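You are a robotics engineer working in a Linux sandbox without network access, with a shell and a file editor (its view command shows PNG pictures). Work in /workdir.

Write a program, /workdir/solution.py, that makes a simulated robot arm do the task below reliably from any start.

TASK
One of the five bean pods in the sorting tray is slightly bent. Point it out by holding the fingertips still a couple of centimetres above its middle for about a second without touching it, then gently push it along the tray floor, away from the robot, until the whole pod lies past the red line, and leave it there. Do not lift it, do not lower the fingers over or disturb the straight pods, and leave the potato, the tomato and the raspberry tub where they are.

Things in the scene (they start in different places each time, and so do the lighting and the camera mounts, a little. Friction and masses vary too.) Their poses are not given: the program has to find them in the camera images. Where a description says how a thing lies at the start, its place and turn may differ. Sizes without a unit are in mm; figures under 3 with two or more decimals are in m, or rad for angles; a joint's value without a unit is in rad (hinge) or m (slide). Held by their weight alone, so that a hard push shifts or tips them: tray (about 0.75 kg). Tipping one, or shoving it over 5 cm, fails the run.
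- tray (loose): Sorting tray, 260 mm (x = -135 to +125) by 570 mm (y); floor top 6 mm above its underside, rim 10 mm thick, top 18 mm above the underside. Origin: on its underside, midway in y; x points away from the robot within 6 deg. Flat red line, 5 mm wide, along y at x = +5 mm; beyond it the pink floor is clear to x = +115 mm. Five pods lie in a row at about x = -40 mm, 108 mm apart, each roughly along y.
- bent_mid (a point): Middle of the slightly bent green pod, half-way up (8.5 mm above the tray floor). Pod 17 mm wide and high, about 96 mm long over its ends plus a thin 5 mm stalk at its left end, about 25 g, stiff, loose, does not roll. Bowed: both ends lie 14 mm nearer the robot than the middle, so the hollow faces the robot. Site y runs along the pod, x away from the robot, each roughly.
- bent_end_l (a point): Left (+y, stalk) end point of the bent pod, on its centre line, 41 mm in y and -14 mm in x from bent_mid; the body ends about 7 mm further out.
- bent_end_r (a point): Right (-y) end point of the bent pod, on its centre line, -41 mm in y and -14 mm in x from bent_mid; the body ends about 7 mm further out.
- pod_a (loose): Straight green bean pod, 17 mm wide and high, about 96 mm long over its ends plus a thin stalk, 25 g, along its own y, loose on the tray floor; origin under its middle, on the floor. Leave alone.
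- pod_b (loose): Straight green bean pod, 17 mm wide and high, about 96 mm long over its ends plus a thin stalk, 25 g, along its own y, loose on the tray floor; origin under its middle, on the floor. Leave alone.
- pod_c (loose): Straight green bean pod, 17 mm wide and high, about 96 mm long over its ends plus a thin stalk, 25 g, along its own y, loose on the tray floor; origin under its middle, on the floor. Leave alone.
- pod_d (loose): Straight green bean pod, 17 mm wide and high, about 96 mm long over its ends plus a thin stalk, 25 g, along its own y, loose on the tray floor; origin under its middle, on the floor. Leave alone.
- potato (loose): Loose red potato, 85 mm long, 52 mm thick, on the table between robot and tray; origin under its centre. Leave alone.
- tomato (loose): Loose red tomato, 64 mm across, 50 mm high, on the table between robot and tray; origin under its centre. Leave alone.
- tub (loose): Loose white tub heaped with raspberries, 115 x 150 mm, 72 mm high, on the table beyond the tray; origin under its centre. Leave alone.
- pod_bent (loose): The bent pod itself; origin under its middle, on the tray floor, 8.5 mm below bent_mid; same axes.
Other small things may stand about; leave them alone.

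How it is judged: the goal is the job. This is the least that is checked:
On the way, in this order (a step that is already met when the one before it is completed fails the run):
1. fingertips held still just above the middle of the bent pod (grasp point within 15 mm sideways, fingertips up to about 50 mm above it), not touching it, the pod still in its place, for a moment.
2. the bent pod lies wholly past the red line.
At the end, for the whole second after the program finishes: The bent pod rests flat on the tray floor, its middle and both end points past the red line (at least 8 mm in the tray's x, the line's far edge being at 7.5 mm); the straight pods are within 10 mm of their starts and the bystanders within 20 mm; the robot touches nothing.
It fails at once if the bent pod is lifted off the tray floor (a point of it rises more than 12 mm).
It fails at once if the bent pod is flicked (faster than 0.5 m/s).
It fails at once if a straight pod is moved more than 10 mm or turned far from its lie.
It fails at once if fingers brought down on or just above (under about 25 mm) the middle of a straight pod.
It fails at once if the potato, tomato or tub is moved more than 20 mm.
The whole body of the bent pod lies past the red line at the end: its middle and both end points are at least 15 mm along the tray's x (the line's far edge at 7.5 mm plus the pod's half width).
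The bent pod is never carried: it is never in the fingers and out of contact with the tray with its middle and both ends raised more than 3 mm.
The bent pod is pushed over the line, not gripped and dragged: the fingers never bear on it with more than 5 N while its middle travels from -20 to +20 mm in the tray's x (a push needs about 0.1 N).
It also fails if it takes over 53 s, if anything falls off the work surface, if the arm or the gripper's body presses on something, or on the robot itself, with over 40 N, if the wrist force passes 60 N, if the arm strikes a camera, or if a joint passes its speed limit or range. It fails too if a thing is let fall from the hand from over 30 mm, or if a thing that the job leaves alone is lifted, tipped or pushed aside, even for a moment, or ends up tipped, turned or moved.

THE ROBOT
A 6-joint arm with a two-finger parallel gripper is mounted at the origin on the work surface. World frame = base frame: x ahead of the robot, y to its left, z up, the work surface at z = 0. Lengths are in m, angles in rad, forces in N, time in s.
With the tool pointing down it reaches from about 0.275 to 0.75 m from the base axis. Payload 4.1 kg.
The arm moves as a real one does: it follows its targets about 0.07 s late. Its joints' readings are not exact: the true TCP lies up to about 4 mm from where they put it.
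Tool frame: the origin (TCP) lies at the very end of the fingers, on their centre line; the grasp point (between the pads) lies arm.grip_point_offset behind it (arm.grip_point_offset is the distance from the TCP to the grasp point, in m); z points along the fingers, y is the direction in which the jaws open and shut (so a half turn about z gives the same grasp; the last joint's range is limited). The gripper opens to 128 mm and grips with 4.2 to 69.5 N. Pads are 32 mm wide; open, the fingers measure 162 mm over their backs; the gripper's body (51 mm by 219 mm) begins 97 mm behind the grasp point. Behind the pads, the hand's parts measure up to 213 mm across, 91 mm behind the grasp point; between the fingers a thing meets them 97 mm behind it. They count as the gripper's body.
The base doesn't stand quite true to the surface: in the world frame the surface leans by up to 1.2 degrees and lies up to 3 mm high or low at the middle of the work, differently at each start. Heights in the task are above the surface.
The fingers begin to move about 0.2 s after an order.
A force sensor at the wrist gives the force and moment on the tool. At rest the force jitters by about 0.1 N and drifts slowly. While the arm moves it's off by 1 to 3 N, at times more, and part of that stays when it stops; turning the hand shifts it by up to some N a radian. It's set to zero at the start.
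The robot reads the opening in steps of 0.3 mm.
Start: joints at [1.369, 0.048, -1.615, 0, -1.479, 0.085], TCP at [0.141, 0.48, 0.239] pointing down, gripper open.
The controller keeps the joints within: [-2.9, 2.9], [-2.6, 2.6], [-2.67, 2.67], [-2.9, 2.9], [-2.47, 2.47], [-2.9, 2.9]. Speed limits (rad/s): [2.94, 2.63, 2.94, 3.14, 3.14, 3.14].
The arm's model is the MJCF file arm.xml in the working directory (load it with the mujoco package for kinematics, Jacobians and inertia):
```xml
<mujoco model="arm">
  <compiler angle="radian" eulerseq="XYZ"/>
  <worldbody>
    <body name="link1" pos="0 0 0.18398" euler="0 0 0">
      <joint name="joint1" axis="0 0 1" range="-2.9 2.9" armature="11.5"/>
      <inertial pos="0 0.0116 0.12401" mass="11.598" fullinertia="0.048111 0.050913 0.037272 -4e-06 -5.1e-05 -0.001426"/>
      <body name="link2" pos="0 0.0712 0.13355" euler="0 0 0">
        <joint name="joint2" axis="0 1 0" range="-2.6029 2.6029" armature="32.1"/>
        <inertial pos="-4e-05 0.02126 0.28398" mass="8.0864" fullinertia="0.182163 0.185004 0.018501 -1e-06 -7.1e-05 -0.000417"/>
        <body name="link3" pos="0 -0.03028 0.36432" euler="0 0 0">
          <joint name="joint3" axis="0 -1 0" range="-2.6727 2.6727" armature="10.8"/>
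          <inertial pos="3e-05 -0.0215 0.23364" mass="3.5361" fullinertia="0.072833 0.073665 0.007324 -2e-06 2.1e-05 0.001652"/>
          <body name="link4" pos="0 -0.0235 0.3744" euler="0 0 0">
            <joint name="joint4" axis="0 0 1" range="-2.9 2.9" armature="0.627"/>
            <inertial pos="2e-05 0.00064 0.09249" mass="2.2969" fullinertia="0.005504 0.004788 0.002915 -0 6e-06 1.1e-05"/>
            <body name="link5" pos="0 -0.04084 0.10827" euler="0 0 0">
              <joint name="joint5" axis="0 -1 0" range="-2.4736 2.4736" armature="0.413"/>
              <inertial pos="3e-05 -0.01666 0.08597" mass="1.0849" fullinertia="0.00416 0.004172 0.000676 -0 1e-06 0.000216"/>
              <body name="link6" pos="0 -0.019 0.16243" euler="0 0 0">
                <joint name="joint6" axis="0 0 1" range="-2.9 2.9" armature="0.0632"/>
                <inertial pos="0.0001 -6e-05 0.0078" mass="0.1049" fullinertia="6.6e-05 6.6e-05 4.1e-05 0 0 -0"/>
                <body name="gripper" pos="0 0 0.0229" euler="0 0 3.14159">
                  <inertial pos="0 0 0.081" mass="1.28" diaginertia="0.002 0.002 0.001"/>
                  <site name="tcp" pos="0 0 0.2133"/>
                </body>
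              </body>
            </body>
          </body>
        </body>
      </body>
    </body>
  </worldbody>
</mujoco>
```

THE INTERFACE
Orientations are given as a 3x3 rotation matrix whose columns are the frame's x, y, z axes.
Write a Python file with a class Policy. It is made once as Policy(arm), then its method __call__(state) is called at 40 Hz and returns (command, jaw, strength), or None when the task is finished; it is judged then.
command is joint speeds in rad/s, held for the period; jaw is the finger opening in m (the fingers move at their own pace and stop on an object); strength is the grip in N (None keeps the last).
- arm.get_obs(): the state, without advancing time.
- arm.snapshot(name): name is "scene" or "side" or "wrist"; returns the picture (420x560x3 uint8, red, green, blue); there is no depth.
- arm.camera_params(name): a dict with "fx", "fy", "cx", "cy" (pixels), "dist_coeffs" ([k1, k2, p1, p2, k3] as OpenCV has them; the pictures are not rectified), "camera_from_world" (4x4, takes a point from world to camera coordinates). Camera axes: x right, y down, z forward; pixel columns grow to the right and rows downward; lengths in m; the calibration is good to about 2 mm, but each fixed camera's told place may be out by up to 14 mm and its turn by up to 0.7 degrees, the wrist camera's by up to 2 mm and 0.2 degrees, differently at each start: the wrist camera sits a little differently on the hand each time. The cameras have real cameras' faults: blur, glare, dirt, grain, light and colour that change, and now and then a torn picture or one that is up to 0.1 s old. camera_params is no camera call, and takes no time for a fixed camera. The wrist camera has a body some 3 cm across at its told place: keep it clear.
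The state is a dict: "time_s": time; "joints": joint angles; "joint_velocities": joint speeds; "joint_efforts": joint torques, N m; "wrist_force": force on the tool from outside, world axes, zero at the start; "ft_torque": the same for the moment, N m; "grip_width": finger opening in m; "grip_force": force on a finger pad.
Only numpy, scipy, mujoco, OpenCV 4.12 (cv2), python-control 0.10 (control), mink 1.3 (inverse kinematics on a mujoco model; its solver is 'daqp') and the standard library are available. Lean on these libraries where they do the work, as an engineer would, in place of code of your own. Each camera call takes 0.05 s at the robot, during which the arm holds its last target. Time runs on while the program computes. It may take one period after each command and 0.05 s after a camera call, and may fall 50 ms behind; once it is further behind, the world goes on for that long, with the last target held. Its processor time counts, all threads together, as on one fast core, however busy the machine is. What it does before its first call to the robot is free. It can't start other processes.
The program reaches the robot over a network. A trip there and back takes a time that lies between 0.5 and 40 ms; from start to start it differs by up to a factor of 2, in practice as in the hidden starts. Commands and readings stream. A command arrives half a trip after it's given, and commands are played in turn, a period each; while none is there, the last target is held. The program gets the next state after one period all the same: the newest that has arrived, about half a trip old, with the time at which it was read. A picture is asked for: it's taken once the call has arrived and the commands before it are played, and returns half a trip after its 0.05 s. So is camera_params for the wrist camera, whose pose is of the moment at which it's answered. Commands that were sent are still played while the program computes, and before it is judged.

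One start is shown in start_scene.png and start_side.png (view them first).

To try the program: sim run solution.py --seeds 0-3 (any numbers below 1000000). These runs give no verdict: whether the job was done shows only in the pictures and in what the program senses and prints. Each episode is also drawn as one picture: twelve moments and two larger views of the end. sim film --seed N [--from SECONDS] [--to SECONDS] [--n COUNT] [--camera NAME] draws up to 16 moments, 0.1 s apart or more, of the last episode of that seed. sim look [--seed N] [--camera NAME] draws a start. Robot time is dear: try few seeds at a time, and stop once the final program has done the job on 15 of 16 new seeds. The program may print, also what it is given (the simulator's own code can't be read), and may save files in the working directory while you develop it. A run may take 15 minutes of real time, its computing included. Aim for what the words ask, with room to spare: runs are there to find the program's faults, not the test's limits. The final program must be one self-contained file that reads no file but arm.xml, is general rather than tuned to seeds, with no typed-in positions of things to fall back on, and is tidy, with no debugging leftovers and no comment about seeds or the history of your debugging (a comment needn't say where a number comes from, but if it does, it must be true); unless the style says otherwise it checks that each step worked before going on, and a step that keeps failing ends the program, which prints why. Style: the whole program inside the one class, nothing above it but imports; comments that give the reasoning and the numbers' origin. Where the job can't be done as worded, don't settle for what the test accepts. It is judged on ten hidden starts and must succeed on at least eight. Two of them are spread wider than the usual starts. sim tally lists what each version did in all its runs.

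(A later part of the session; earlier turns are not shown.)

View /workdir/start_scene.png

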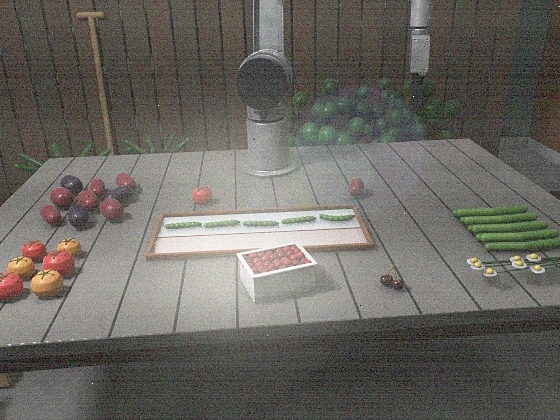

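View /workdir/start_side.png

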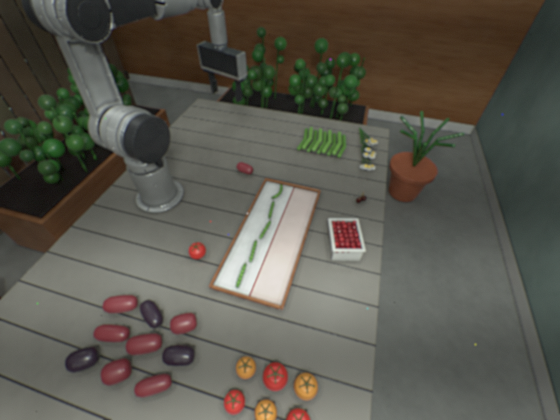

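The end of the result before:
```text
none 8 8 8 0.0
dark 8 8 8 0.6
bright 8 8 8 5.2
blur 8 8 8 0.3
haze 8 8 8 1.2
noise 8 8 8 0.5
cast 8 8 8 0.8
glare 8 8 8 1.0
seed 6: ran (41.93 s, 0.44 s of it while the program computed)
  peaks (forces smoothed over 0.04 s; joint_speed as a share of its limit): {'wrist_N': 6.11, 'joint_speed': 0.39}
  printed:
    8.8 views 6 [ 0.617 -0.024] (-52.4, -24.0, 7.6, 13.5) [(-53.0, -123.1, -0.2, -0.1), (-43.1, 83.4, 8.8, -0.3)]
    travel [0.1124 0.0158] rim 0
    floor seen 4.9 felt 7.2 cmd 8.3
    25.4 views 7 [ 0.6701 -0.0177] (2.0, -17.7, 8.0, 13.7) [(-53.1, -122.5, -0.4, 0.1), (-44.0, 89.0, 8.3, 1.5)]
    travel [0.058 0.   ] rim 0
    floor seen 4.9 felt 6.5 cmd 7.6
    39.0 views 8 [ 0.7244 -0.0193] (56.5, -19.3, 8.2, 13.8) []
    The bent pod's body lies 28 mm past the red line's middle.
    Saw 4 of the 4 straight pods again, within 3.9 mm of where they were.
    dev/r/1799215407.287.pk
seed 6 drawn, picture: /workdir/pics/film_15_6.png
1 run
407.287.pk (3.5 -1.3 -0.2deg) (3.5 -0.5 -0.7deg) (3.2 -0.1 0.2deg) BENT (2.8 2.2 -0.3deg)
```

```bash
cd /workdir; cat solution.py; awk 'length>102' solution.py
```

```text
from contextlib import suppress

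import cv2
import mink
import mujoco
import numpy as np
from scipy.ndimage import median_filter
from scipy.optimize import least_squares
from scipy.stats import siegelslopes


class Policy:
    """Point at the bent bean pod, then push it over the red line.

    Only the wrist camera is used: it resolves the bow far better than the fixed
    cameras, and since it rides on the hand, most of the arm's own position error
    cancels between seeing the pod and touching it.

    The steps are generators that yield one joint-speed command per period. A step
    that cannot be made to work raises Failure. Units are m, rad, N and s.
    """

    class Failure(Exception):
        """A step did not work; the message says why."""

    # From the task description.
    PERIOD = 1 / 40
    POD_RADIUS = 0.0085
    POD_LENGTH = 0.096
    POD_HALF = 0.041        # middle to an end point of the centre line
    POD_BOW = 0.014         # how far the bent pod's ends trail its middle
    POD_PITCH = 0.108
    STALK_REACH = 0.012     # end point to the stalk's tip: 7 mm of body + 5 mm
    FLOOR_HEIGHT = 0.006
    RIM_TO_LINE = 0.130     # near rim's inner face (x = -125 mm) to the line (+5 mm)
    FINGER_HALF = 0.016     # half a pad's width, which lies along the push

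    # Looking. From 0.42 m the wrist camera covers 0.85 m across, against the tray's
    # 0.57 m, and from 0.48 m out it covers the middle of the arm's reach. From 0.10 m
    # it covers a pod and both its neighbours, with the fingers above the 72 mm tub.
    SURVEY_TCP = (0.48, 0.0, 0.42)
    CLOSE_HEIGHT = 0.10
    FINGER_ROW = 228        # the fingertips show at about row 234 of the picture

    # Acting.
    POINT_GAP = 0.020       # "a couple of centimetres" over the pod's top
    POINT_TIME = 1.3        # "about a second", with a little to spare
    # The fingers must reach below the pod's widest part (8.5 mm up) or they would
    # ride on it, yet clear a floor that may rise 2 mm over the push (1.2 deg lean).
    PUSH_CLEARANCE = 0.004
    PUSH_SPEED = 0.03       # peak; slow enough that the pod never coasts
    GOAL_PAST_LINE = 0.060  # for the pod's middle: about centres it on the 110 mm beyond
    # The centre line must be 11 mm past the line's middle (half the line's width plus
    # half the pod's); 20 mm leaves room for errors of measurement.
    DONE_PAST_LINE = 0.020
    TRIES = 3
    LAST_PUSH_START = 32.0  # a push and the checks after it need up to 20 s of the 53 s

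    def __init__(self, arm):
        self.arm = arm
        self.kinematics = mink.Configuration(mujoco.MjModel.from_xml_path("arm.xml"))
        self.tcp_task = mink.FrameTask("tcp", "site", position_cost=1.0, orientation_cost=1.0)
        self.state = arm.get_obs()
        self.target = np.array(self.state["joints"])    # the sum of the commands so far
        self.forces = []
        self.floor = self.FLOOR_HEIGHT      # the tray floor's height, until measured
        self.steps = self.run()

    def __call__(self, state):
        self.state = state
        self.forces.append(np.array(state["wrist_force"]))
        speeds = next(self.steps, None)
        # The jaws stay shut: together the fingers make both a pointer and a 34 mm wide
        # pusher, whose two corners seat in the pod's hollow and keep it from turning.
        return None if speeds is None else (speeds, 0.0, 10.0)

    # ------------------------------------------------------------------ the job

    def run(self):
        try:
            yield from self.do_job()
        except self.Failure as failure:
            print(f"Stopped: {failure}")
            position, yaw = self.tcp(self.target)
            with suppress(self.Failure):    # leave the fingers clear, if the reach allows
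                yield from self.move([*position[:2], max(position[2], self.CLOSE_HEIGHT)], yaw, 0.1)

    def do_job(self):
        row, line, lookout = yield from self.survey()
        index = int(np.argmax([pod["bow"] for pod in row]))
        straight = row[:index] + row[index + 1:]
        # The row runs from right to left; beside its first and last pod is the rim.
        rim_side = {0: -1, len(row) - 1: 1}.get(index, 0)

        self.floor = yield from self.measure_floor(row[index], line)
        pod, nearby, line = yield from self.inspect(row[index]["mid"], line)
        # Close-up measurements of the straight pods are the better ones, where there are any.
        others = [self.match(other, nearby) or other for other in straight]
        yield from self.point_at(pod)

        while (past := self.in_frame(self.centre_line(pod), line)[:, 0].min()) < self.DONE_PAST_LINE:
            if self.state["time_s"] > self.LAST_PUSH_START:
                raise self.Failure("the bent pod is not past the red line, and time is running out")
            expected = yield from self.push(pod, others, line, rim_side)
            pod, _, line = yield from self.inspect(expected, line)
        print(f"The bent pod's body lies {1000 * (past - self.POD_RADIUS):.0f} mm "
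              "past the red line's middle.")
        yield from self.check_undisturbed(straight, lookout)

    def survey(self):
        """Find five pods, just one of them bent, and the line; also says from where."""
        position, pods = np.array(self.SURVEY_TCP), []
        for attempt in range(self.TRIES + 1):
            yield from self.move(position, 0.0, 0.5)
            view = self.photograph()
            # A pod that this view misses may have shown in an earlier one.
            seen = self.find_pods(view, self.floor)
            pods = seen + [pod for pod in pods if not self.match(pod, seen)]
            row, guess = self.find_row(pods)
            line = self.find_line(view, self.floor, guess) if row else None
            if len(row) == 5 and line and sum(map(self.is_bent, row)) == 1:
                return row, line, position
            # Centre on what was seen, or else try further out and nearer in by turns.
            # Coming a little lower also moves glare and dirt to another part of the scene.
            if row:
                position[:2] = guess["mid"] - [0.04, 0.0]
            else:
                position[0] = self.SURVEY_TCP[0] + 0.12 * (-1) ** attempt
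            position[2] -= 0.03
        raise self.Failure("could not find five pods, one of them bent, beside a red line")

    def measure_floor(self, pod, line):
        """Triangulate the red line beside the pod, which gives the tray floor's height.

        The surface's lean and the arm's error leave it uncertain by about 10 mm.
        """
        for attempt in range(self.TRIES):
            beside = self.abreast(line, pod["mid"] + [0.0, 0.02 * attempt])
            spots, slopes = [], []
            # About as far to either side as keeps the line well inside the picture.
            for side in (0.06, -0.045):
                view = yield from self.look_down(self.to_world([side, 0.0], beside), line["yaw"])
                seen = self.find_line(view, self.FLOOR_HEIGHT, beside)
                if seen:
                    spots.append(self.in_frame(seen["mid"], beside)[0])
                    slopes.append((self.in_frame(view["eye"][:2], beside)[0] - spots[-1])
                                  / (view["eye"][2] - self.FLOOR_HEIGHT))
            if len(spots) == 2:
                # Each sight line is spot + slope * rise; the floor is where they cross.
                rise = (spots[0] - spots[1]) / (slopes[1] - slopes[0])
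                if abs(rise) < 0.02:
                    return self.FLOOR_HEIGHT + rise
        raise self.Failure("could not measure the tray floor's height from the red line")

    def inspect(self, spot, line):
        """Measure the bent pod, its neighbours and the line in a single close view."""
        # If need be, step aside to move glare or dirt off the pod.
        for shift in ([0.0, 0.0], [-0.015, 0.07], [0.015, -0.07]):
            view = yield from self.look_down(spot + shift, line["yaw"])
            pods = self.find_pods(view, self.floor)
            bent = [pod for pod in pods if self.is_bent(pod)]
            seen = self.find_line(view, self.floor, self.abreast(line, spot))
            if len(bent) == 1 and seen:
                return bent[0], [pod for pod in pods if not self.is_bent(pod)], seen
        raise self.Failure("could not see the bent pod and the red line from close up")

    def point_at(self, pod):
        """Hold the fingertips still above the pod's middle."""
        tip = np.array([*pod["mid"], self.floor + 2 * self.POD_RADIUS + self.POINT_GAP])
        yield from self.move(tip + [0.0, 0.0, 0.03], pod["yaw"], 0.15)
        for _ in range(self.TRIES):
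            if not (yield from self.move(tip, pod["yaw"], 0.06, force_limit=5.0)):
                raise self.Failure("the fingers met something above the bent pod")
            worst = 0.0
            for speeds in self.wait(self.POINT_TIME):
                worst = max(worst, np.linalg.norm(self.tcp(self.state["joints"])[0] - tip))
                yield speeds
            if worst < 0.004 and self.state["grip_width"] < 0.005:
                return
        raise self.Failure("could not hold the shut fingers still above the bent pod")

    def push(self, pod, neighbours, line, rim_side):
        """Push the pod from its hollow side; returns where its middle should now be."""
        # The hand takes the pod's own yaw, so the pod slides without swinging its ends
        # into its neighbours. The fingers' corners meet the curve about 2 mm early.
        yaw = pod["yaw"]
        seated = self.POD_RADIUS + self.FINGER_HALF + 0.002
        # Come down 12 mm short of the pod, or halfway to the rim if that is tighter.
        # A turned finger reaches up to 5 mm further back with its corner.
        room = (self.RIM_TO_LINE + self.in_frame(pod["mid"], line)[0]
                - seated - self.FINGER_HALF - 0.005)
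        if room < 0.006:
            raise self.Failure("no room for the fingers between the rim and the bent pod")
        start = self.to_world([-seated - min(0.012, room / 2), 0.0], pod)
        contact = self.to_world([-seated, 0.0], pod)
        travel = self.plan_travel(pod, neighbours, line, rim_side)

        above = self.floor + 2 * self.POD_RADIUS + self.POINT_GAP
        yield from self.move([*start, above], yaw, 0.10)
        height = (yield from self.touch_floor(start, yaw)) + self.PUSH_CLEARANCE
        yield from self.move([*start, height], yaw, 0.03)

        # A free pod needs 0.1 N and the sensor errs by up to 3 N in motion, so 4 N
        # means a jam. The push then stops, and the next look shows how things stand.
        for waypoint in (contact, contact + travel):
            if not (yield from self.move([*waypoint, height], yaw, self.PUSH_SPEED, force_limit=4.0)):
                print("The push met resistance and was cut short.")
                break

        # Back out of the hollow before rising, so that the fingers cannot lift the pod.
        hand = {"mid": self.tcp(self.target)[0][:2], "yaw": yaw}
        clear = self.to_world([-0.012, 0.0], hand)
        yield from self.move([*clear, height + 0.001], yaw, 0.04)
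        yield from self.move([*clear, self.CLOSE_HEIGHT], yaw, 0.15)
        return self.to_world([seated, 0.0], hand)

    def check_undisturbed(self, straight, lookout):
        """Compare the straight pods with the survey; the same viewpoint cancels most errors."""
        yield from self.move(lookout, 0.0, 0.5)
        pods = self.find_pods(self.photograph(), self.FLOOR_HEIGHT)
        shifts = [np.linalg.norm(now["mid"] - before["mid"])
                  for before in straight if (now := self.match(before, pods))]
        largest = max(shifts, default=np.nan)
        if largest > 0.010:     # the task's limit
            raise self.Failure(f"a straight pod has moved by {1000 * largest:.0f} mm")
        print(f"Saw {len(shifts)} of the {len(straight)} straight pods again, "
              f"within {1000 * largest:.1f} mm of where they were.")

    def plan_travel(self, pod, neighbours, line, rim_side):
        """The pod's displacement: across the line, slanted if that clears a neighbour."""
        distance = self.GOAL_PAST_LINE - self.in_frame(pod["mid"], line)[0]
        # An end pod may all but touch the rim, so it always drifts a little inward.
        slants = [s for s in np.radians(np.arange(-12, 13))
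                  if rim_side == 0 or -rim_side * s > np.radians(1.5)]
        travels = [self.rotation(line["yaw"]) @ [distance, distance * np.tan(s)] for s in slants]
        own, own_radii = self.discs(pod)

        def merit(travel):
            # The gap at each of 25 stages; more than 8 mm is of no further use.
            swept = own + np.linspace(0, 1, 25)[:, None, None] * travel
            gaps = np.full(len(swept), 0.008)
            for centres, radii in map(self.discs, neighbours):
                apart = np.linalg.norm(swept[:, :, None] - centres, axis=-1)
                gaps = np.minimum(gaps, (apart - own_radii[:, None] - radii).min(axis=(1, 2)))
            # The tightest gap counts most, then the typical one, then a short path.
            return gaps.min() + gaps.mean() - 0.1 * np.linalg.norm(travel)

        return max(travels, key=merit)

    def touch_floor(self, spot, yaw):
        """Feel for the tray floor and return the TCP height at which the fingers meet it.

        The camera's estimate can be 4 mm out, which is all of the push's clearance.
        """
        top, bottom = self.floor + 0.010, self.floor - 0.010
        if not (yield from self.move([*spot, top], yaw, 0.04, force_limit=4.0)):
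            raise self.Failure("the fingers met something on the way down behind the pod")
        # At 4 mm/s the target runs only 0.5 mm on during the arm's and network's delay.
        rest = self.force(8)[2]
        for z in np.arange(top, bottom, -0.004 * self.PERIOD):
            yield self.command([*spot, z], yaw)
            if self.force(2)[2] - rest > 2.0:
                felt = self.tcp(self.state["joints"])[0][2]
                yield self.command([*spot, z + 0.0015], yaw)    # unload the tray at once
                yield from self.wait(0.3)
                return felt
        raise self.Failure("felt no tray floor where the camera put it")

    # ------------------------------------------------------------------- motion

    def tcp(self, joints):
        """Position and yaw of the downward-pointing tool."""
        self.kinematics.update(np.asarray(joints))
        pose = self.kinematics.get_transform_frame_to_world("tcp", "site").as_matrix()
        return pose[:3, 3], np.arctan2(pose[1, 0], pose[0, 0])

    def command(self, position, yaw):
        """Joint speeds that bring the target to this tool-down pose in one period."""
        pose = np.diag([1.0, -1.0, -1.0, 1.0])
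        pose[:2, :2] = self.rotation(yaw) @ pose[:2, :2]
        pose[:3, 3] = position
        self.tcp_task.set_target(mink.SE3.from_matrix(pose))
        self.kinematics.update(self.target)
        for _ in range(3):      # successive poses are close, so this converges at once
            step = mink.solve_ik(self.kinematics, [self.tcp_task], 1.0, "daqp", damping=1e-6)
            self.kinematics.integrate_inplace(step, 1.0)
        speeds = (self.kinematics.q - self.target) / self.PERIOD
        miss = np.linalg.norm(self.tcp_task.compute_error(self.kinematics))
        if miss > 0.001 or np.abs(speeds).max() > 2.3:      # the lowest limit is 2.63 rad/s
            raise self.Failure(f"{np.round(position, 3)} is out of the arm's reach")
        self.target = self.kinematics.q.copy()
        return speeds

    def move(self, goal, goal_yaw, speed, force_limit=np.inf):
        """Go in a straight line at this peak speed; False if the force stopped it."""
        start, start_yaw = self.tcp(self.target)
        way, turn = np.asarray(goal) - start, goal_yaw - start_yaw
        # A half cosine peaks at pi / 2 times its mean speed; turns peak at 1 rad/s.
        duration = max(0.4, np.pi / 2 * max(np.linalg.norm(way) / speed, abs(turn)))
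        count = int(np.ceil(duration / self.PERIOD))
        rest = self.force(8)
        for share in (1 - np.cos(np.pi * np.arange(1, count + 1) / count)) / 2:
            yield self.command(start + share * way, start_yaw + share * turn)
            if np.linalg.norm(self.force(2) - rest) > force_limit:
                return False
        # Outlast the arm's lag, the network and the age of a stale picture.
        yield from self.wait(0.35)
        return True

    def wait(self, duration):
        for _ in range(round(duration / self.PERIOD)):
            yield np.zeros(6)

    def force(self, samples):
        return np.mean(self.forces[-samples:], axis=0)

    def look_down(self, spot, yaw):
        """Photograph a spot from straight above, where its height matters least."""
        position, hand_yaw = self.tcp(self.target)
        eye = np.linalg.inv(self.arm.camera_params("wrist")["camera_from_world"])[:2, 3]
        offset = self.rotation(yaw - hand_yaw) @ (eye - position[:2])
        yield from self.move([*(spot - offset), self.CLOSE_HEIGHT], yaw, 0.3)
        return self.photograph()

    # ------------------------------------------------------------------- vision

    def photograph(self):
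        """A wrist view; the median of three pictures drops a torn one and tames grain."""
        pictures = [self.arm.snapshot("wrist") for _ in range(3)]
        view = dict(self.arm.camera_params("wrist"))
        view["picture"] = np.median(pictures, axis=0).astype(np.float32)[:self.FINGER_ROW]
        view["eye"] = np.linalg.inv(view["camera_from_world"])[:3, 3]
        return view

    def top_view(self, view, xs, ys, frame, height):
        """Log colours on a level grid in a frame (rows: x, columns: y); NaN if unseen.

        In logs, shade cancels between channels and a colour cast is a mere offset.
        """
        grid = self.to_world(np.stack(np.meshgrid(xs, ys, indexing="ij"), axis=-1), frame)
        pose = np.asarray(view["camera_from_world"])
        points = grid @ pose[:3, :2].T + pose[:3, 2] * height + pose[:3, 3]
        x, y = points[..., 0] / points[..., 2], points[..., 1] / points[..., 2]
        k1, k2, p1, p2, k3 = view["dist_coeffs"]
        r2 = x * x + y * y
        radial = 1 + r2 * (k1 + r2 * (k2 + r2 * k3))
        u = view["cx"] + view["fx"] * (x * radial + 2 * p1 * x * y + p2 * (r2 + 2 * x * x))
        v = view["cy"] + view["fy"] * (y * radial + 2 * p2 * x * y + p1 * (r2 + 2 * y * y))
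        colours = cv2.remap(view["picture"], u.astype(np.float32), v.astype(np.float32),
                            cv2.INTER_LINEAR, borderValue=(np.nan,) * 3)
        return np.log(colours + 8.0)    # the offset keeps grain in the dark from counting

    def find_pods(self, view, floor):
        """All green things of a pod's size and shape that lie on this floor."""
        height = floor + self.POD_RADIUS
        # A 1 mm grid over the picture's footprint, which grows with the camera's height.
        depth = view["eye"][2] - height
        xs = np.arange(-0.45 * depth, 0.40 * depth, 0.001)
        ys = np.arange(-0.82 * depth, 0.82 * depth, 0.001)
        frame = {"mid": view["eye"][:2], "yaw": 0.0}
        green = self.top_view(view, xs, ys, frame, height) @ np.float32([-0.5, 1.0, -0.5])
        unseen = np.isnan(green)
        border = cv2.dilate(unseen.astype(np.uint8), np.ones((5, 5), np.uint8)) > 0
        green = cv2.GaussianBlur(np.where(unseen, np.nanmedian(green), green), (0, 0), 1.0)
        # Pods fill well under half of a 66 mm square, so its median is the floor's tint.
        green -= cv2.resize(median_filter(green[::6, ::6], 11), green.shape[::-1])
        # A pod then scores about 0.5, but as little as 0.1 behind glare or a smudge on
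        # the lens, so each place is judged against the greenest one within 10 mm.
        peak = cv2.dilate(cv2.GaussianBlur(green, (0, 0), 2.0), np.ones((21, 21), np.uint8))
        green /= np.maximum(peak, 0.08)

        # Eroding removes stalks and parts neighbours. The later passes recover pods
        # that touch end to end, or that are broken up by highlights.
        pods = []
        for level, erosion in ((0.5, 4), (0.62, 4), (0.5, 6), (0.35, 4), (0.62, 5), (0.35, 6)):
            disc = cv2.getStructuringElement(cv2.MORPH_ELLIPSE, (2 * erosion + 1,) * 2)
            mask = (green > level).astype(np.uint8)
            outlines, _ = cv2.findContours(mask, cv2.RETR_CCOMP, cv2.CHAIN_APPROX_SIMPLE)
            highlights = [o for o in outlines if cv2.contourArea(o) < 100]
            cv2.drawContours(mask, highlights, -1, 1, cv2.FILLED)
            count, labels, stats, centres = cv2.connectedComponentsWithStats(cv2.erode(mask, disc))
            for label in range(1, count):
                centre = frame["mid"] + [xs[0], ys[0]] + 0.001 * centres[label, ::-1]
                length_mm = stats[label, cv2.CC_STAT_WIDTH]
                if not 65 < length_mm < 110 or self.match({"mid": centre}, pods):
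                    continue
                body = cv2.dilate((labels == label).astype(np.uint8), disc)
                outlines, _ = cv2.findContours(body, cv2.RETR_EXTERNAL, cv2.CHAIN_APPROX_NONE)
                columns, rows = outlines[0][::2, 0].T
                if not border[rows, columns].any():
                    pod = self.fit_pod(frame["mid"] + np.c_[xs[rows], ys[columns]])
                    if pod:
                        pods.append(pod)
        return pods

    def fit_pod(self, outline):
        """Fit a bowed, round-ended rod to an outline; None if it is no pod."""
        def misfit(values):
            yaw, bow, half, radius = values[2:]
            x, y = self.in_frame(outline, {"mid": values[:2], "yaw": yaw}).T
            # Gauss-Newton steps to the nearest point of the parabola x = -bend * y^2.
            bend, foot = bow / self.POD_HALF ** 2, y
            for _ in range(3):
                slope = -2 * bend * foot
                step = (y - foot + slope * (x + bend * foot ** 2)) / (1 + slope ** 2)
                foot = np.clip(foot + step, -half, half)
            return np.hypot(x + bend * foot ** 2, y - foot) - radius

        tilt = -np.arctan(np.polyfit(outline[:, 1], outline[:, 0], 1)[0])
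        half = np.ptp(outline[:, 1]) / 2 - self.POD_RADIUS
        first = [*outline.mean(axis=0), tilt, self.POD_BOW / 2, half, self.POD_RADIUS]
        fit = least_squares(misfit, first, x_scale=[1, 1, 25, 1, 1, 1], max_nfev=25)
        yaw, bow, half, radius = fit.x[2:]
        # The tolerances allow for blur, the pods' bumps and their tapered ends.
        if (abs(half + radius - self.POD_LENGTH / 2) < 0.008
                and abs(radius - self.POD_RADIUS) < 0.004 and np.std(fit.fun) < 0.002):
            return {"mid": fit.x[:2], "yaw": yaw, "bow": bow}
        return None

    def find_row(self, pods):
        """The longest row of pods, right to left, and where it implies the line to be."""
        rows = [[]]
        for pod in sorted(pods, key=lambda pod: pod["mid"][1]):
            for row in rows[1:]:
                dx, dy = pod["mid"] - row[-1]["mid"]
                places = round(dy / self.POD_PITCH)     # more than 1 if a pod was missed
                if 1 <= places <= 2 and abs(dy - places * self.POD_PITCH) < 0.03 and abs(dx) < 0.05:
                    row.append(pod)
                    break
            else:
                rows.append([pod])
        row = max(rows, key=len)
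        if len(row) < 2:
            return [], None
        mids = np.array([pod["mid"] for pod in row])
        frame = {"mid": mids.mean(axis=0), "yaw": -np.arctan(np.polyfit(mids[:, 1], mids[:, 0], 1)[0])}
        # The pods lie at about x = -40 mm in the tray and the line at +5 mm.
        return row, dict(frame, mid=self.to_world([0.045, 0.0], frame))

    def find_line(self, view, floor, guess):
        """The red line near a guess, as a frame on it with the tray's axes; or None."""
        # A band 45 mm to each side cannot take in the reddish wooden rims along the line.
        xs, ys = np.arange(-0.045, 0.045, 0.0005), np.arange(-0.2, 0.2, 0.004)
        red = self.top_view(view, xs, ys, guess, floor) @ np.float32([1, -1, 0])
        red = cv2.GaussianBlur(red, (1, 13), 0, sigmaY=3)      # rounds the line's flat top
        # A 5 mm line is redder than the floor 6 mm to either side of it.
        ridge = np.nan_to_num(red[12:-12] - np.maximum(red[:-24], red[24:]))
        strength = ridge.max(axis=0)
        found = strength > max(0.02, 0.35 * np.percentile(strength, 75))
        x, y = xs[12:-12][ridge.argmax(axis=0)][found], ys[found]
        if len(x) < 30:
            return None
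        slope, offset = siegelslopes(x, y)
        on_line = np.abs(x - slope * y - offset) < 0.002
        if on_line.sum() < 30:      # 120 mm of line
            return None
        slope, offset = np.polyfit(y[on_line], x[on_line], 1)
        return {"mid": self.to_world([offset, 0.0], guess), "yaw": guess["yaw"] - np.arctan(slope)}

    def is_bent(self, pod):
        return pod["bow"] > self.POD_BOW / 2

    def match(self, pod, pods):
        """The same pod in another view, or None; neighbours are a whole pitch away."""
        return next((other for other in pods
                     if np.linalg.norm(other["mid"] - pod["mid"]) < self.POD_PITCH / 3), None)

    # ----------------------------------------------------------------- geometry
    # A frame (a pod, the line, the hand) is a dict with an origin "mid" and a "yaw".

    @staticmethod
    def rotation(yaw):
        return np.array([[np.cos(yaw), -np.sin(yaw)], [np.sin(yaw), np.cos(yaw)]])

    def to_world(self, points, frame):
        return np.asarray(points) @ self.rotation(frame["yaw"]).T + frame["mid"]

    def in_frame(self, points, frame):
        return (np.asarray(points) - frame["mid"]) @ self.rotation(frame["yaw"])

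    def abreast(self, line, point):
        """The line's frame, slid along it until level with a point."""
        return dict(line, mid=self.to_world([0.0, self.in_frame(point, line)[1]], line))

    def centre_line(self, pod):
        """Points along a pod, from its right end point to its left."""
        along = np.linspace(-1, 1, 21)
        return self.to_world(np.c_[-pod["bow"] * along ** 2, self.POD_HALF * along], pod)

    def discs(self, pod):
        """A pod as centres and radii of discs, with the thin stalk at its left end."""
        body = self.centre_line(pod)
        onward = (body[-1] - body[-2]) / np.linalg.norm(body[-1] - body[-2])
        stalk = body[-1] + self.STALK_REACH * onward
        taper = self.POD_LENGTH / 2 - self.POD_HALF
        radii = np.r_[taper, np.full(len(body) - 2, self.POD_RADIUS), taper, 0.002]
        return np.vstack([body, stalk]), radii
        frame = {"mid": mids.mean(axis=0), "yaw": -np.arctan(np.polyfit(mids[:, 1], mids[:, 0], 1)[0])}
```

```bash
cd /workdir; python3 - <<'E'
s=open('solution.py').read()
a='''        frame = {"mid": mids.mean(axis=0), "yaw": -np.arctan(np.polyfit(mids[:, 1], mids[:, 0], 1)[0])}
'''
s=s.replace(a,'''        slope = np.polyfit(mids[:, 1], mids[:, 0], 1)[0]
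        frame = {"mid": mids.mean(axis=0), "yaw": -np.arctan(slope)}
''')
open('solution.py','w').write(s)
E
sim run solution.py --seeds 1000-1007
```

```text
seed 1000: ran (30.35 s, 0.28 s of it while the program computed)
  peaks (forces smoothed over 0.04 s; joint_speed as a share of its limit): {'wrist_N': 6.78, 'joint_speed': 0.4}
  printed:
    The bent pod's body lies 33 mm past the red line's middle.
    Saw 4 of the 4 straight pods again, within 1.9 mm of where they were.
seed 1001: ran (30.52 s, 0.29 s of it while the program computed)
  peaks (forces smoothed over 0.04 s; joint_speed as a share of its limit): {'wrist_N': 6.3, 'joint_speed': 0.4}
  printed:
    The bent pod's body lies 31 mm past the red line's middle.
    Saw 4 of the 4 straight pods again, within 0.8 mm of where they were.
seed 1002: ran (30.17 s, 0.28 s of it while the program computed)
  peaks (forces smoothed over 0.04 s; joint_speed as a share of its limit): {'wrist_N': 6.58, 'joint_speed': 0.4}
  printed:
    The bent pod's body lies 28 mm past the red line's middle.
    Saw 4 of the 4 straight pods again, within 0.7 mm of where they were.
seed 1003: ran (29.43 s, 0.18 s of it while the program computed)
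  peaks (forces smoothed over 0.04 s; joint_speed as a share of its limit): {'wrist_N': 7.53, 'joint_speed': 0.4}
  printed:
    The bent pod's body lies 30 mm past the red line's middle.
    Saw 4 of the 4 straight pods again, within 1.4 mm of where they were.
seed 1004: ran (30.69 s, 0.27 s of it while the program computed)
  peaks (forces smoothed over 0.04 s; joint_speed as a share of its limit): {'wrist_N': 7.01, 'joint_speed': 0.4}
  printed:
    The bent pod's body lies 26 mm past the red line's middle.
    Saw 4 of the 4 straight pods again, within 1.0 mm of where they were.
seed 1005: ran (29.23 s, 0.23 s of it while the program computed)
  peaks (forces smoothed over 0.04 s; joint_speed as a share of its limit): {'wrist_N': 5.9, 'joint_speed': 0.4}
  printed:
    The bent pod's body lies 31 mm past the red line's middle.
    Saw 4 of the 4 straight pods again, within 1.2 mm of where they were.
seed 1006: ran (29.59 s, 0.33 s of it while the program computed)
  peaks (forces smoothed over 0.04 s; joint_speed as a share of its limit): {'wrist_N': 7.94, 'joint_speed': 0.4}
  printed:
    The bent pod's body lies 29 mm past the red line's middle.
    Saw 4 of the 4 straight pods again, within 1.6 mm of where they were.
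seed 1007: ran (30.04 s, 0.24 s of it while the program computed)
  peaks (forces smoothed over 0.04 s; joint_speed as a share of its limit): {'wrist_N': 8.25, 'joint_speed': 0.4}
  printed:
    The bent pod's body lies 32 mm past the red line's middle.
    Saw 4 of the 4 straight pods again, within 1.7 mm of where they were.
seed 1000 drawn, picture: /workdir/pics/film_23_1000.png
seed 1001 drawn, picture: /workdir/pics/film_23_1001.png
seed 1002 drawn, picture: /workdir/pics/film_23_1002.png
seed 1003 drawn, picture: /workdir/pics/film_23_1003.png
seed 1004 drawn, picture: /workdir/pics/film_23_1004.png
seed 1005 drawn, picture: /workdir/pics/film_23_1005.png
seed 1006 drawn, picture: /workdir/pics/film_23_1006.png
seed 1007 drawn, picture: /workdir/pics/film_23_1007.png
8 run
```

```bash
cd /workdir; sim run solution.py --seeds 1008-1015 | grep -v drawn; sim film --seed 1004 --from 8 --to 24 --n 16 --camera wrist; python3 -c "
import cv2,numpy as np,glob
I=[cv2.resize(cv2.imread(glob.glob(f'pics/film_*_{i}.png')[0])[675:,:600],(480,360)) for i in range(1000,1016)]
cv2.imwrite('dev/m.png',np.vstack([np.hstack(I[i*4:i*4+4]) for i in range(4)]))"; ls pics | grep part; sim tally
```

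View /workdir/dev/m.png

```text
seed 1008: ran (30.6 s, 0.28 s of it while the program computed)
  peaks (forces smoothed over 0.04 s; joint_speed as a share of its limit): {'wrist_N': 6.18, 'joint_speed': 0.4}
  printed:
    The bent pod's body lies 30 mm past the red line's middle.
    Saw 4 of the 4 straight pods again, within 1.1 mm of where they were.
seed 1009: ran (29.42 s, 0.32 s of it while the program computed)
  peaks (forces smoothed over 0.04 s; joint_speed as a share of its limit): {'wrist_N': 7.05, 'joint_speed': 0.4}
  printed:
    The bent pod's body lies 33 mm past the red line's middle.
    Saw 4 of the 4 straight pods again, within 1.3 mm of where they were.
seed 1010: ran (29.72 s, 0.27 s of it while the program computed)
  peaks (forces smoothed over 0.04 s; joint_speed as a share of its limit): {'wrist_N': 8.68, 'joint_speed': 0.4}
  printed:
    The bent pod's body lies 29 mm past the red line's middle.
    Saw 4 of the 4 straight pods again, within 1.5 mm of where they were.
seed 1011: ran (29.65 s, 0.21 s of it while the program computed)
  peaks (forces smoothed over 0.04 s; joint_speed as a share of its limit): {'wrist_N': 8.94, 'joint_speed': 0.4}
  printed:
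    The bent pod's body lies 30 mm past the red line's middle.
    Saw 4 of the 4 straight pods again, within 2.2 mm of where they were.
seed 1012: ran (29.97 s, 0.25 s of it while the program computed)
  peaks (forces smoothed over 0.04 s; joint_speed as a share of its limit): {'wrist_N': 9.01, 'joint_speed': 0.4}
  printed:
    The bent pod's body lies 35 mm past the red line's middle.
    Saw 4 of the 4 straight pods again, within 2.0 mm of where they were.
seed 1013: ran (28.9 s, 0.27 s of it while the program computed)
  peaks (forces smoothed over 0.04 s; joint_speed as a share of its limit): {'wrist_N': 5.23, 'joint_speed': 0.4}
  printed:
    The bent pod's body lies 31 mm past the red line's middle.
    Saw 4 of the 4 straight pods again, within 1.8 mm of where they were.
seed 1014: ran (30.09 s, 0.37 s of it while the program computed)
  peaks (forces smoothed over 0.04 s; joint_speed as a share of its limit): {'wrist_N': 8.61, 'joint_speed': 0.4}
  printed:
    The bent pod's body lies 31 mm past the red line's middle.
    Saw 4 of the 4 straight pods again, within 1.5 mm of where they were.
seed 1015: ran (30.77 s, 0.35 s of it while the program computed)
  peaks (forces smoothed over 0.04 s; joint_speed as a share of its limit): {'wrist_N': 5.95, 'joint_speed': 0.4}
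  printed:
    The bent pod's body lies 32 mm past the red line's middle.
    Saw 4 of the 4 straight pods again, within 0.7 mm of where they were.
8 run
picture: /workdir/pics/part_1_1004.png
part_0_10.png
part_1_1004.png
version 1, dev/p0.py: 1 runs, on seeds 1; peak wrist force 0 N, highest fall 0 mm, largest shift of a thing to be left alone 0 mm
version 2, dev/p1.py: 4 runs, on seeds 4-5,10,14; peak wrist force 2 N, highest fall 0 mm, largest shift of a thing to be left alone 0 mm
version 3, dev/dbg.py: 3 runs, on seeds 4,10,14; peak wrist force 12 N, highest fall 0 mm, largest shift of a thing to be left alone 0 mm
version 4, dev/dbg.py: 5 runs, on seeds 3,5,7,12-13; peak wrist force 9 N, highest fall 0 mm, largest shift of a thing to be left alone 0 mm
version 5, dev/dbg2.py: 1 runs, on seeds 6; peak wrist force 4 N, highest fall 0 mm, largest shift of a thing to be left alone 0 mm
version 6, dev/dbg2.py: 1 runs, on seeds 6; peak wrist force 6 N, highest fall 0 mm, largest shift of a thing to be left alone 0 mm
version 7, solution.py as it stands: 16 runs, on seeds 1000-1015; peak wrist force 9 N, highest fall 0 mm, largest shift of a thing to be left alone 0 mm
```

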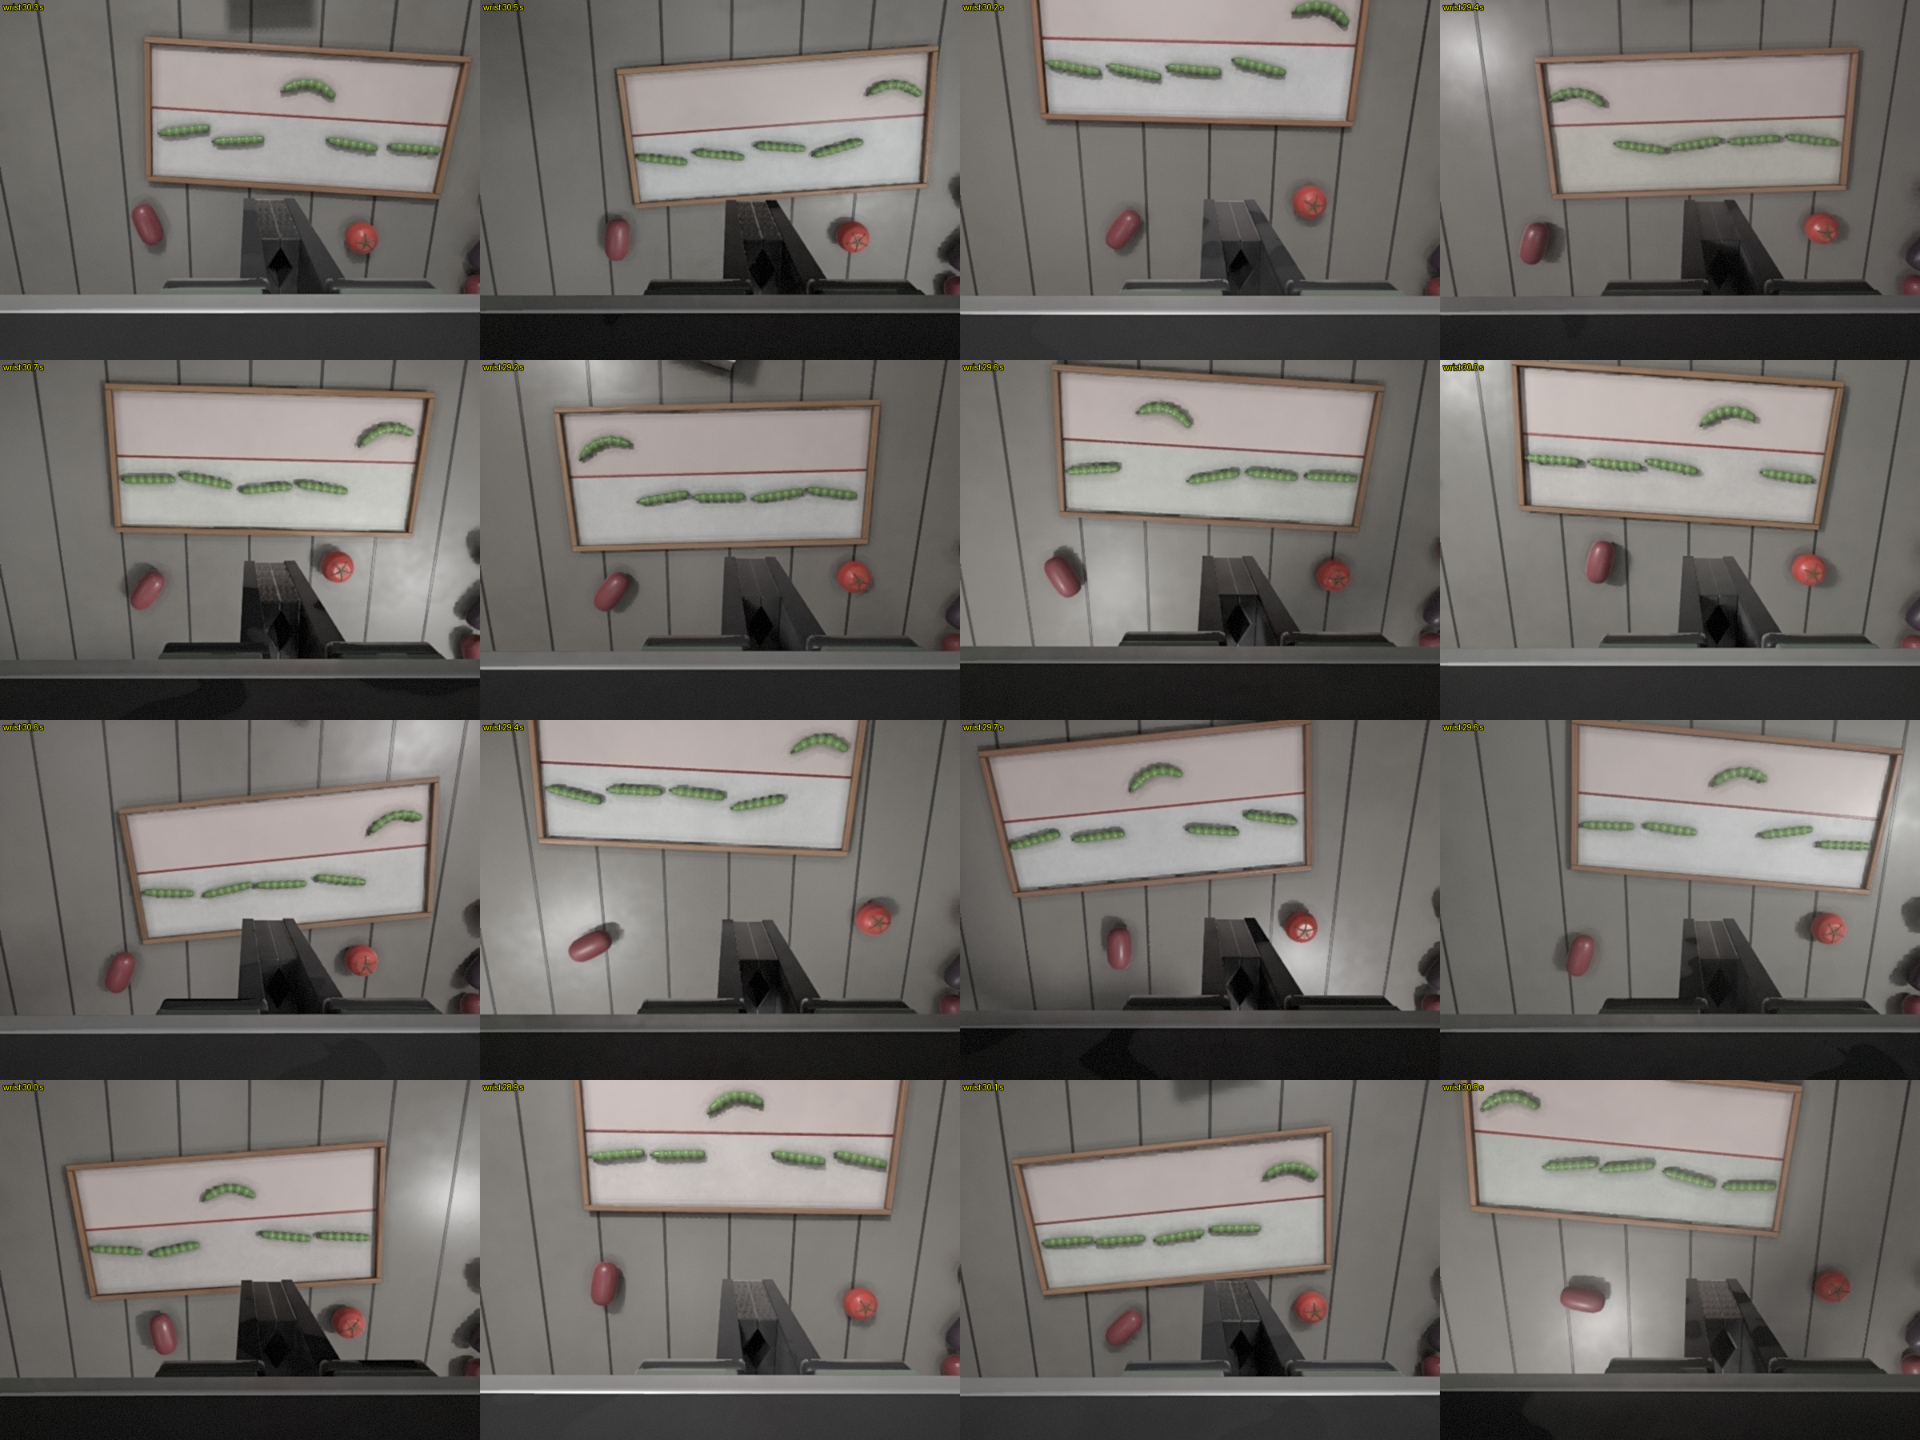

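View /workdir/pics/part_1_1004.png

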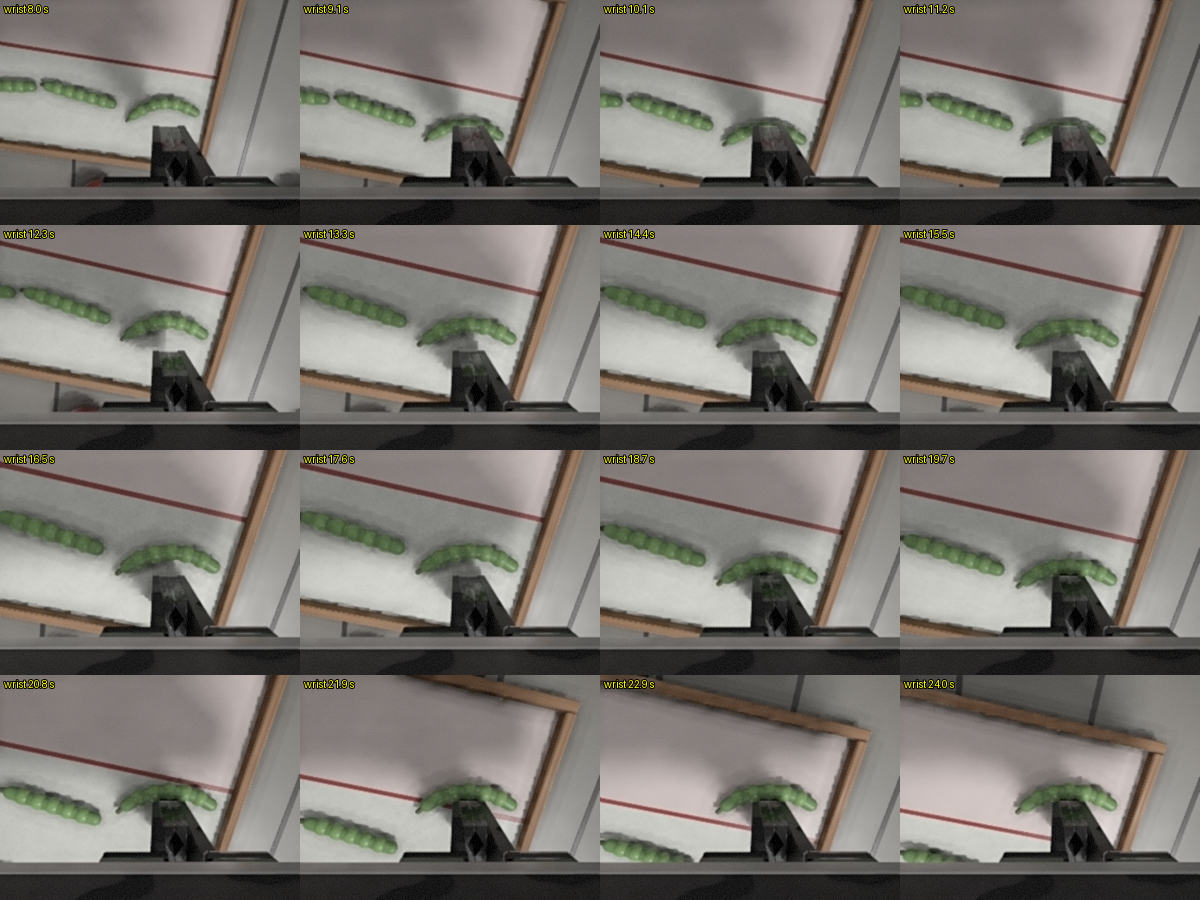

